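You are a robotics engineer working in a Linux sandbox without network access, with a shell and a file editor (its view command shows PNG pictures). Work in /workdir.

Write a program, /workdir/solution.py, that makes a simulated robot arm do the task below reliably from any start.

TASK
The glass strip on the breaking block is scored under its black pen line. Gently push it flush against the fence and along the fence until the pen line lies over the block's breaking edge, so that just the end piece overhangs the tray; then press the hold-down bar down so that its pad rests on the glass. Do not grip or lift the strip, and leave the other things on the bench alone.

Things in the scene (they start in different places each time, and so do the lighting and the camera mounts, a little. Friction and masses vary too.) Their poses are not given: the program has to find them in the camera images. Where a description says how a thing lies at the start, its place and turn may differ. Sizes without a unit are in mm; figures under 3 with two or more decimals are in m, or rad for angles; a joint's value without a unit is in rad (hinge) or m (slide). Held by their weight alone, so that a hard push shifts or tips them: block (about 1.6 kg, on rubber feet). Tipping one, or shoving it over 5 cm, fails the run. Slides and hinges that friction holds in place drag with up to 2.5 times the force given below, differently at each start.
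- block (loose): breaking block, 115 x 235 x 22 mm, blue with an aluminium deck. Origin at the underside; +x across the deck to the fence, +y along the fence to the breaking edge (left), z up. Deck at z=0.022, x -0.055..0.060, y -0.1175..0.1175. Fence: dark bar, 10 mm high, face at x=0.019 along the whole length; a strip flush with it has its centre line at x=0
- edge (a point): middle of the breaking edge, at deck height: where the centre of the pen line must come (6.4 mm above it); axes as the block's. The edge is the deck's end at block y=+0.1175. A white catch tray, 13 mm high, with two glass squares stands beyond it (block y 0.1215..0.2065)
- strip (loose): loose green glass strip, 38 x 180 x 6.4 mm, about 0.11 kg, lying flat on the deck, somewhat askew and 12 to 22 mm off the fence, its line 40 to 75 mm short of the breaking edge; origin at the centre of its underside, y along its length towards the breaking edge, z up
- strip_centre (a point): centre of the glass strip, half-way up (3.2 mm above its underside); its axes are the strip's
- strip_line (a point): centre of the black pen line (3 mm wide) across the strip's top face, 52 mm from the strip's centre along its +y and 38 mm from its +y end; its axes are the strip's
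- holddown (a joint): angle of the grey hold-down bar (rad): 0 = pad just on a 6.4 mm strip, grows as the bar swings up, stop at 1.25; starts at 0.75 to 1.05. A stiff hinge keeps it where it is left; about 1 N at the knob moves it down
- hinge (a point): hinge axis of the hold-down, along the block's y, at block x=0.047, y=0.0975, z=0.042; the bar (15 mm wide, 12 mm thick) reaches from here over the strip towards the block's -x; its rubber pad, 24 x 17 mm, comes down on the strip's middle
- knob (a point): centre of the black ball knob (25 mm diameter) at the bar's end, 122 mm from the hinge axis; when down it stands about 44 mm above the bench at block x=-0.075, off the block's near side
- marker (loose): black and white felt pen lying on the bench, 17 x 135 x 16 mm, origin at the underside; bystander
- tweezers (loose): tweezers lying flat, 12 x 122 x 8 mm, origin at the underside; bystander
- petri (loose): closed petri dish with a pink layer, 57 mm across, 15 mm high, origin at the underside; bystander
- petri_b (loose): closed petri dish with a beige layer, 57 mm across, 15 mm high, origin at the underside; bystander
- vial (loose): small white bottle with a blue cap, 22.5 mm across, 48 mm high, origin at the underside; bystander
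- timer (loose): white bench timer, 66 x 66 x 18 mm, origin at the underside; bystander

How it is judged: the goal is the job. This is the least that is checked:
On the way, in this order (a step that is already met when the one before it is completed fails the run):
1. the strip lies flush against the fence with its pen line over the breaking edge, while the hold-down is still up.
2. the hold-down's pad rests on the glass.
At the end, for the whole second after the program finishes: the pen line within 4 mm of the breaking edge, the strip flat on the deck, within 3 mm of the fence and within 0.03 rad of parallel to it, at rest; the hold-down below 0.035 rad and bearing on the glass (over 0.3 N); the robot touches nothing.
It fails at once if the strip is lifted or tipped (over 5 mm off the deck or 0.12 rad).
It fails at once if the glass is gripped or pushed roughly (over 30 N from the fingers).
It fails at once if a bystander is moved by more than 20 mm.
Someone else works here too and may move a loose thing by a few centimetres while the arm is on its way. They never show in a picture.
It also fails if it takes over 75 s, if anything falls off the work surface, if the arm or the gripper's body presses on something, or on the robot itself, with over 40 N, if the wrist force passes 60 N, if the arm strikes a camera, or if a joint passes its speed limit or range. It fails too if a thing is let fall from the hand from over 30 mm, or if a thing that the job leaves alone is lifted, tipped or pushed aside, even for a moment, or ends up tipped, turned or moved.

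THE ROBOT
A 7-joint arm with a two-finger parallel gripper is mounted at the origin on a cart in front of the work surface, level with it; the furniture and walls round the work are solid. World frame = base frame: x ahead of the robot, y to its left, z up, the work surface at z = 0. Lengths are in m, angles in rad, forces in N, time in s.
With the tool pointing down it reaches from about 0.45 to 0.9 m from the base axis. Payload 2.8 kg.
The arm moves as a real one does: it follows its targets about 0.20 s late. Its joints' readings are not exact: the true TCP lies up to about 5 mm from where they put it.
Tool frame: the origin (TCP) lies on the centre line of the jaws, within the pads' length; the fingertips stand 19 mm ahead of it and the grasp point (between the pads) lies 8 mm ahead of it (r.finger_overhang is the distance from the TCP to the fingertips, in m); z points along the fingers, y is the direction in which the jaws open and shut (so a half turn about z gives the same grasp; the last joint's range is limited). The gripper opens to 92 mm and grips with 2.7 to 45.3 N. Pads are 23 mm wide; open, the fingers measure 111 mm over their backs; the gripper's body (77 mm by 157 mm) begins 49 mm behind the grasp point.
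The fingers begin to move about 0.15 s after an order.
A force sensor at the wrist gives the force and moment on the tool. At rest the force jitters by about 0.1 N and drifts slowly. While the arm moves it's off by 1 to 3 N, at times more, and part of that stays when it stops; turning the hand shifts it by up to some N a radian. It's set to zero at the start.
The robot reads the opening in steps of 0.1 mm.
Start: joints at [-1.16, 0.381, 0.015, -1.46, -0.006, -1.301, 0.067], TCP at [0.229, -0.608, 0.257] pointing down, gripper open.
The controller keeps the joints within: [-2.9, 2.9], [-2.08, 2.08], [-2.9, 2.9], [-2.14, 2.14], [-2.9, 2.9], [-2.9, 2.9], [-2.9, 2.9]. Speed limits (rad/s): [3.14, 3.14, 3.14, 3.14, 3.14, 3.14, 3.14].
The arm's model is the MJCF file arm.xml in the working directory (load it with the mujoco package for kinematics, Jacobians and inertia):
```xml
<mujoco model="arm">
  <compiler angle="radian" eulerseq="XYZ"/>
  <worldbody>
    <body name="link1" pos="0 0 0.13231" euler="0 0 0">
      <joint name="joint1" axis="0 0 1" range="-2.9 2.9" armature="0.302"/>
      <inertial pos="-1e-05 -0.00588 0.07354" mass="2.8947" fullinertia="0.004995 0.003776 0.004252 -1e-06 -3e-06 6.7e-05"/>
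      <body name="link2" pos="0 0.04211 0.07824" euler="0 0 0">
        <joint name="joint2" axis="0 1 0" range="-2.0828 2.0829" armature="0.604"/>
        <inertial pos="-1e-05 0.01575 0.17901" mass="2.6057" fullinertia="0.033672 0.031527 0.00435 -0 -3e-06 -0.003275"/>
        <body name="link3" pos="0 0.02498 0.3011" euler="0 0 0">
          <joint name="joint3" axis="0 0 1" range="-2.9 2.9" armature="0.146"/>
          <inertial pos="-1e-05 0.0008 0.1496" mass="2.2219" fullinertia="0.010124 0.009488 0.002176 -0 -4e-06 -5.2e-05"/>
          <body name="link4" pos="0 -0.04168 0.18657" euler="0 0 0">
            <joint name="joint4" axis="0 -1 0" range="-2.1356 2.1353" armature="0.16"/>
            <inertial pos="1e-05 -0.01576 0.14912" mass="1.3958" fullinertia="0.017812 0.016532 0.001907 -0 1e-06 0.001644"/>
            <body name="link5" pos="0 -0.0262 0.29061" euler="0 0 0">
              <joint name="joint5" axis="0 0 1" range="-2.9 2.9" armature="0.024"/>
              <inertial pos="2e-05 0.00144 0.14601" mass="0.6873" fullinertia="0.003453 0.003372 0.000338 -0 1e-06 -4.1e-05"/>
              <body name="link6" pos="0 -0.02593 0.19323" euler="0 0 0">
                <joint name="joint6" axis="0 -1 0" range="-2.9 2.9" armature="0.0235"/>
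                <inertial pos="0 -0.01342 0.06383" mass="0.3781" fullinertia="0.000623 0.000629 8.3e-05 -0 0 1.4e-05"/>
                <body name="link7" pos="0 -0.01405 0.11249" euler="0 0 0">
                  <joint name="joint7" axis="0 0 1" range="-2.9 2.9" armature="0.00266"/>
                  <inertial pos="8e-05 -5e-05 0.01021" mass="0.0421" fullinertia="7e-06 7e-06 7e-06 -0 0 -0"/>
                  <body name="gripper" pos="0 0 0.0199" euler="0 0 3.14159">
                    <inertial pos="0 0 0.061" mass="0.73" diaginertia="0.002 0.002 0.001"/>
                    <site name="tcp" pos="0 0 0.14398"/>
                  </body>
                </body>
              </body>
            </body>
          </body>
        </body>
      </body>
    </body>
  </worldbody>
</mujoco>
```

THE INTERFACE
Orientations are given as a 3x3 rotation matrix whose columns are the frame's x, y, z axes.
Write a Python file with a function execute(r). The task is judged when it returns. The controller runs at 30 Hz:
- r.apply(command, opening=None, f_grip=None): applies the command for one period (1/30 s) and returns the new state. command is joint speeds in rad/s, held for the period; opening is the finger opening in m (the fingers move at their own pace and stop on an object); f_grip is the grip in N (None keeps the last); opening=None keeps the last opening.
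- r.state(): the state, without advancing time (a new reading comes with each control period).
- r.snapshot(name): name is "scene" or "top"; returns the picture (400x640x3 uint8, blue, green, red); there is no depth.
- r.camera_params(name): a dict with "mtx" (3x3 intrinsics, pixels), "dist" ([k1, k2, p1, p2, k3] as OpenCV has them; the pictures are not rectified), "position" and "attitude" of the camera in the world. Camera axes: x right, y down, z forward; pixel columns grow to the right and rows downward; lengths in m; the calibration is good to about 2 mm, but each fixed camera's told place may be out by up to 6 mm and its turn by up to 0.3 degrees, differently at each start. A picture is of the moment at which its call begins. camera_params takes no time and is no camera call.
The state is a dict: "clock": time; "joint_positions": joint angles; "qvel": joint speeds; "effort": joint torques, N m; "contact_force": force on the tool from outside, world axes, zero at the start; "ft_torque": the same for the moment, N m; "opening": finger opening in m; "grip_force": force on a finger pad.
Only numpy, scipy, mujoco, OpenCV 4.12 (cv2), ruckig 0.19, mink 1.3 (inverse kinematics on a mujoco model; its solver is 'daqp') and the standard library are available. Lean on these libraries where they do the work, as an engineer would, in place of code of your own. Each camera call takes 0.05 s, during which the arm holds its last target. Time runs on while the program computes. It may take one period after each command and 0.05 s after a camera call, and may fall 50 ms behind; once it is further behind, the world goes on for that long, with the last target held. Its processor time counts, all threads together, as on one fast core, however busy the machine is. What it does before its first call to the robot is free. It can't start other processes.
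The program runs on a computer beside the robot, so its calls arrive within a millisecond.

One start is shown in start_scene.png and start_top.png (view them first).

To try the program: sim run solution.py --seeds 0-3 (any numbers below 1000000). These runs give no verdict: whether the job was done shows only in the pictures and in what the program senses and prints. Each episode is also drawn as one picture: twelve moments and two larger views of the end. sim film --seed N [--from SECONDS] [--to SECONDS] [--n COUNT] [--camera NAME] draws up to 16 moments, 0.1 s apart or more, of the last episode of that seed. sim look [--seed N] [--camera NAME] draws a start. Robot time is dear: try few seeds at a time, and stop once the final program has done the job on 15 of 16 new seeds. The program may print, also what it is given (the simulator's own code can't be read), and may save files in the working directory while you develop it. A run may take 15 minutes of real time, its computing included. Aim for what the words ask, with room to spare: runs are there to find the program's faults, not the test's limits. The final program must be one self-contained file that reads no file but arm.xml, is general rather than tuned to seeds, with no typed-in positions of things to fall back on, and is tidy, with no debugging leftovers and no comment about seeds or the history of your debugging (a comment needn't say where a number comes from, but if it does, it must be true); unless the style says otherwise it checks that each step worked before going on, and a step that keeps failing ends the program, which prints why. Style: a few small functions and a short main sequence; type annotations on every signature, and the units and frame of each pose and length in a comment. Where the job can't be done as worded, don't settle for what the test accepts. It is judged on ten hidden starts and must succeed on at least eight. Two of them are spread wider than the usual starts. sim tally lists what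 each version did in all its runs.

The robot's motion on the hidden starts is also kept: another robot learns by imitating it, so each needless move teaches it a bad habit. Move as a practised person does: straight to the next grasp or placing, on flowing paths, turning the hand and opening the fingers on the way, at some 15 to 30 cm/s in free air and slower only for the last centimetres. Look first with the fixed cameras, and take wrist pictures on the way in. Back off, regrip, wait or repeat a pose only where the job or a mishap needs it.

View /workdir/start_scene.png

View /workdir/start_top.png

```bash
cd /workdir; ls -la; sim --help; cat arm.xml | head -60; python -V; nproc
```

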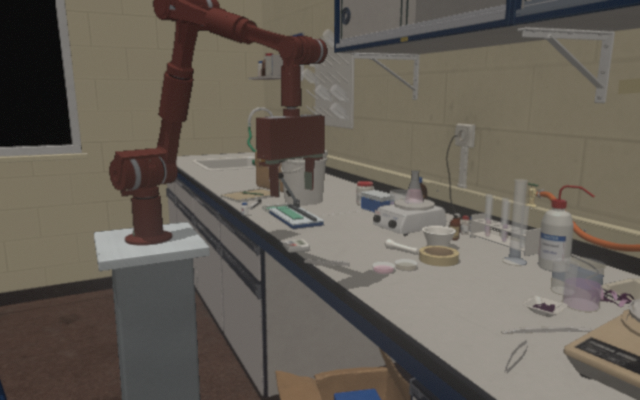

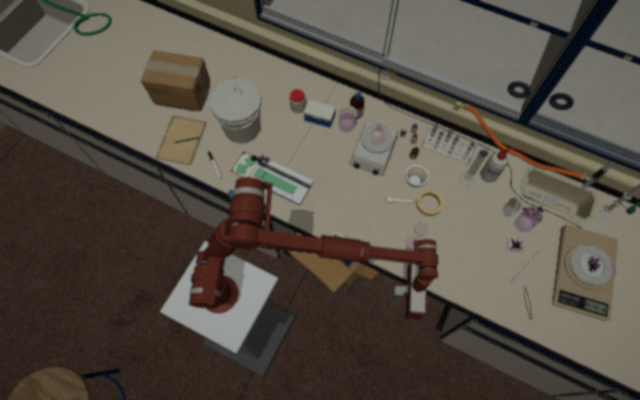

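```text
total 676
drwxr-xr-x  3 agent agent   4096 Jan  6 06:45 .
drwxr-xr-x 23 root  root    4096 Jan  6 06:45 ..
-rw-r--r--  1 agent agent   2398 Jan  1  1970 arm.xml
drwxr-xr-x  2 agent agent   4096 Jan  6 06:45 pics
-rw-r--r--  1 agent agent 296501 Jan  1  1970 start_scene.png
-rw-r--r--  1 agent agent 372882 Jan  1  1970 start_top.png
usage: sim [-h] {run,look,film,tally} ...

positional arguments:
  {run,look,film,tally}

options:
  -h, --help            show this help message and exit
<mujoco model="arm">
  <compiler angle="radian" eulerseq="XYZ"/>
  <worldbody>
    <body name="link1" pos="0 0 0.13231" euler="0 0 0">
      <joint name="joint1" axis="0 0 1" range="-2.9 2.9" armature="0.302"/>
      <inertial pos="-1e-05 -0.00588 0.07354" mass="2.8947" fullinertia="0.004995 0.003776 0.004252 -1e-06 -3e-06 6.7e-05"/>
      <body name="link2" pos="0 0.04211 0.07824" euler="0 0 0">
        <joint name="joint2" axis="0 1 0" range="-2.0828 2.0829" armature="0.604"/>
        <inertial pos="-1e-05 0.01575 0.17901" mass="2.6057" fullinertia="0.033672 0.031527 0.00435 -0 -3e-06 -0.003275"/>
        <body name="link3" pos="0 0.02498 0.3011" euler="0 0 0">
          <joint name="joint3" axis="0 0 1" range="-2.9 2.9" armature="0.146"/>
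          <inertial pos="-1e-05 0.0008 0.1496" mass="2.2219" fullinertia="0.010124 0.009488 0.002176 -0 -4e-06 -5.2e-05"/>
          <body name="link4" pos="0 -0.04168 0.18657" euler="0 0 0">
            <joint name="joint4" axis="0 -1 0" range="-2.1356 2.1353" armature="0.16"/>
            <inertial pos="1e-05 -0.01576 0.14912" mass="1.3958" fullinertia="0.017812 0.016532 0.001907 -0 1e-06 0.001644"/>
            <body name="link5" pos="0 -0.0262 0.29061" euler="0 0 0">
              <joint name="joint5" axis="0 0 1" range="-2.9 2.9" armature="0.024"/>
              <inertial pos="2e-05 0.00144 0.14601" mass="0.6873" fullinertia="0.003453 0.003372 0.000338 -0 1e-06 -4.1e-05"/>
              <body name="link6" pos="0 -0.02593 0.19323" euler="0 0 0">
                <joint name="joint6" axis="0 -1 0" range="-2.9 2.9" armature="0.0235"/>
                <inertial pos="0 -0.01342 0.06383" mass="0.3781" fullinertia="0.000623 0.000629 8.3e-05 -0 0 1.4e-05"/>
                <body name="link7" pos="0 -0.01405 0.11249" euler="0 0 0">
                  <joint name="joint7" axis="0 0 1" range="-2.9 2.9" armature="0.00266"/>
                  <inertial pos="8e-05 -5e-05 0.01021" mass="0.0421" fullinertia="7e-06 7e-06 7e-06 -0 0 -0"/>
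                  <body name="gripper" pos="0 0 0.0199" euler="0 0 3.14159">
                    <inertial pos="0 0 0.061" mass="0.73" diaginertia="0.002 0.002 0.001"/>
                    <site name="tcp" pos="0 0 0.14398"/>
                  </body>
                </body>
              </body>
            </body>
          </body>
        </body>
      </body>
    </body>
  </worldbody>
</mujoco>Python 3.13.15
4
```

```bash
cd /workdir; ls pics; for c in run look film tally; do sim $c --help; done; python -c "
import cv2
a=cv2.imread('start_top.png')[130:230,200:340];b=cv2.imread('start_scene.png')[170:260,230:370]
import numpy as np
cv2.imwrite('/tmp/z.png',np.vstack([cv2.resize(x,None,fx=8,fy=8,interpolation=cv2.INTER_CUBIC) for x in (a,b)]))"; pip list 2>/dev/null
```

View /tmp/z.png

```text
usage: sim run [-h] [--seeds SEEDS] [--film] program

positional arguments:
  program

options:
  -h, --help     show this help message and exit
  --seeds SEEDS
  --film
usage: sim look [-h] [--seed SEED] [--camera CAMERA]

options:
  -h, --help       show this help message and exit
  --seed SEED
  --camera CAMERA
usage: sim film [-h] [--seed SEED] [--from START] [--to STOP] [--n N]
                [--camera CAMERA]

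options:
  -h, --help       show this help message and exit
  --seed SEED
  --from START
  --to STOP
  --n N
  --camera CAMERA
usage: sim tally [-h] [program]

positional arguments:
  program

options:
  -h, --help  show this help message and exit
```

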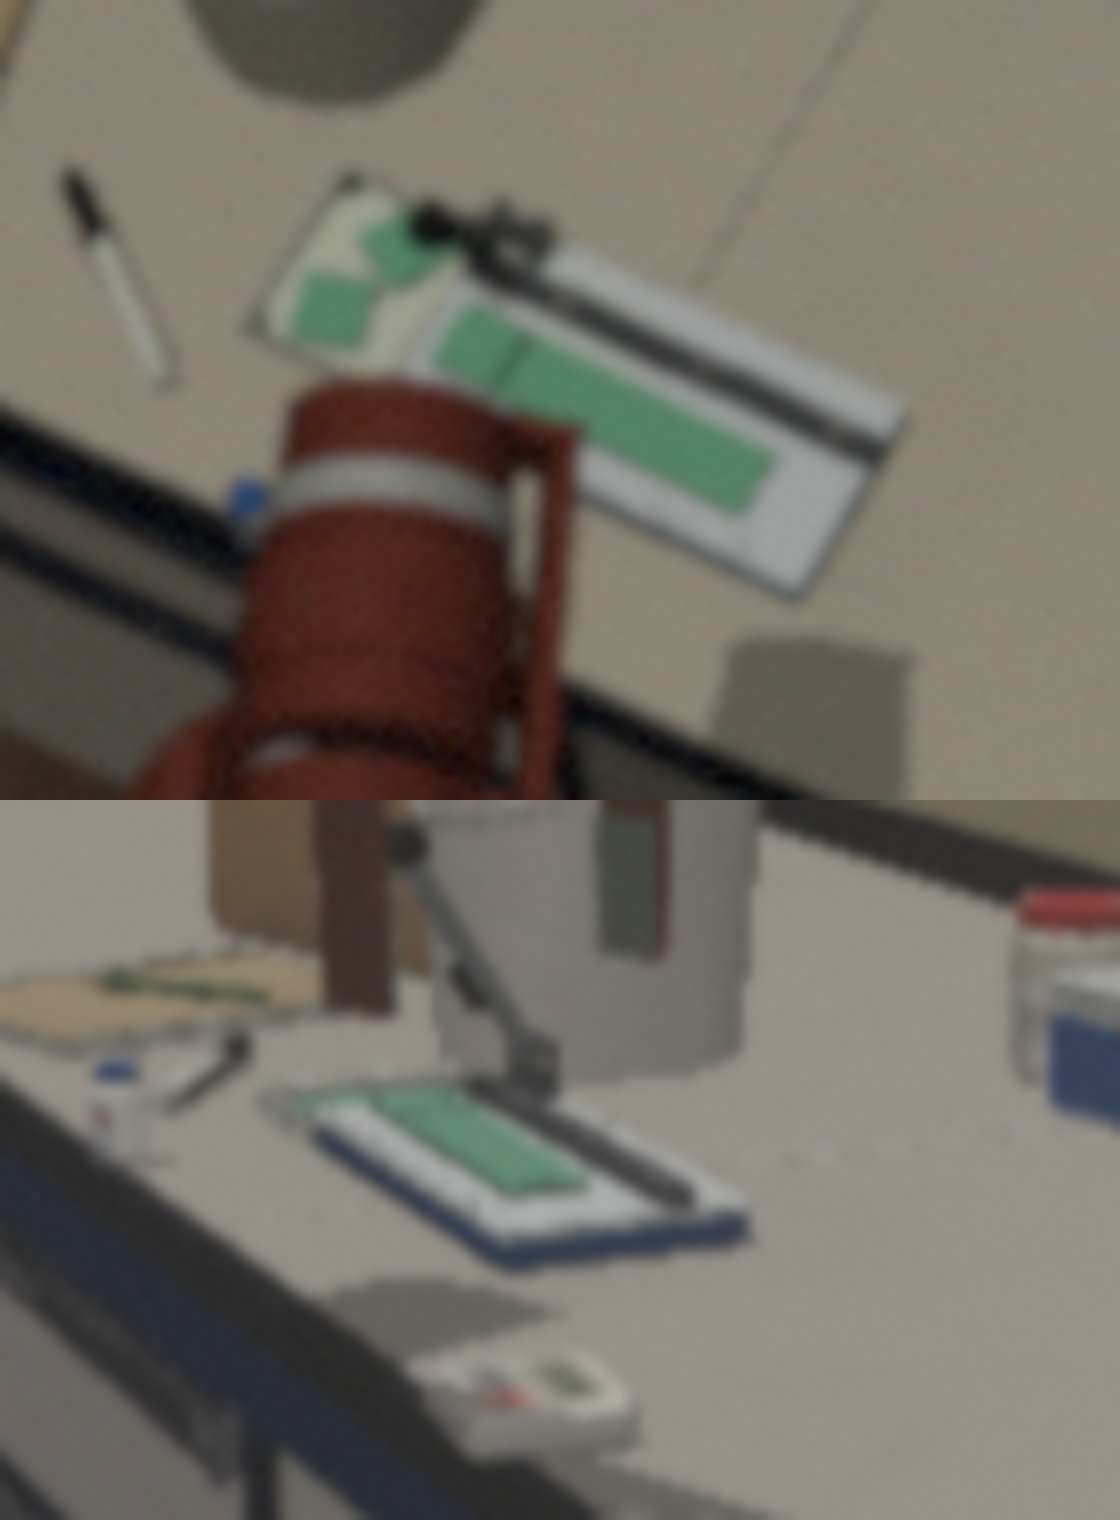

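```bash
cd /workdir; time sim look --seed 0; sim look --seed 1 --camera top; ls -la pics
```

```text
picture: /workdir/pics/look_1.png
picture: /workdir/pics/look_2.png
total 668
drwxr-xr-x 2 agent agent   4096 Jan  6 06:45 .
drwxr-xr-x 3 agent agent   4096 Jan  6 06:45 ..
-rw-r--r-- 1 agent agent 299635 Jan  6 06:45 look_1.png
-rw-r--r-- 1 agent agent 371455 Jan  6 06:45 look_2.png

real	0m7.025s
user	0m0.028s
sys	0m0.016s
```

```bash
cd /workdir; mkdir -p data; for s in 0 1 2 3 4 5 6 7 8 9 10 11; do for c in top scene; do p=$(sim look --seed $s --camera $c | awk '{print $2}'); cp $p data/look_${s}_$c.png; done; done; python -c "
import cv2,numpy as np
for c,sl in (('top',(slice(100,280),slice(170,410))),('scene',(slice(130,310),slice(190,430)))):
  ims=[cv2.resize(cv2.imread(f'data/look_{s}_{c}.png')[sl],None,fx=2,fy=2,interpolation=cv2.INTER_CUBIC) for s in range(12)]
  cv2.imwrite(f'/tmp/{c}.png',np.vstack([np.hstack(ims[i:i+4]) for i in (0,4,8)]))"
```

View /tmp/top.png

View /tmp/scene.png

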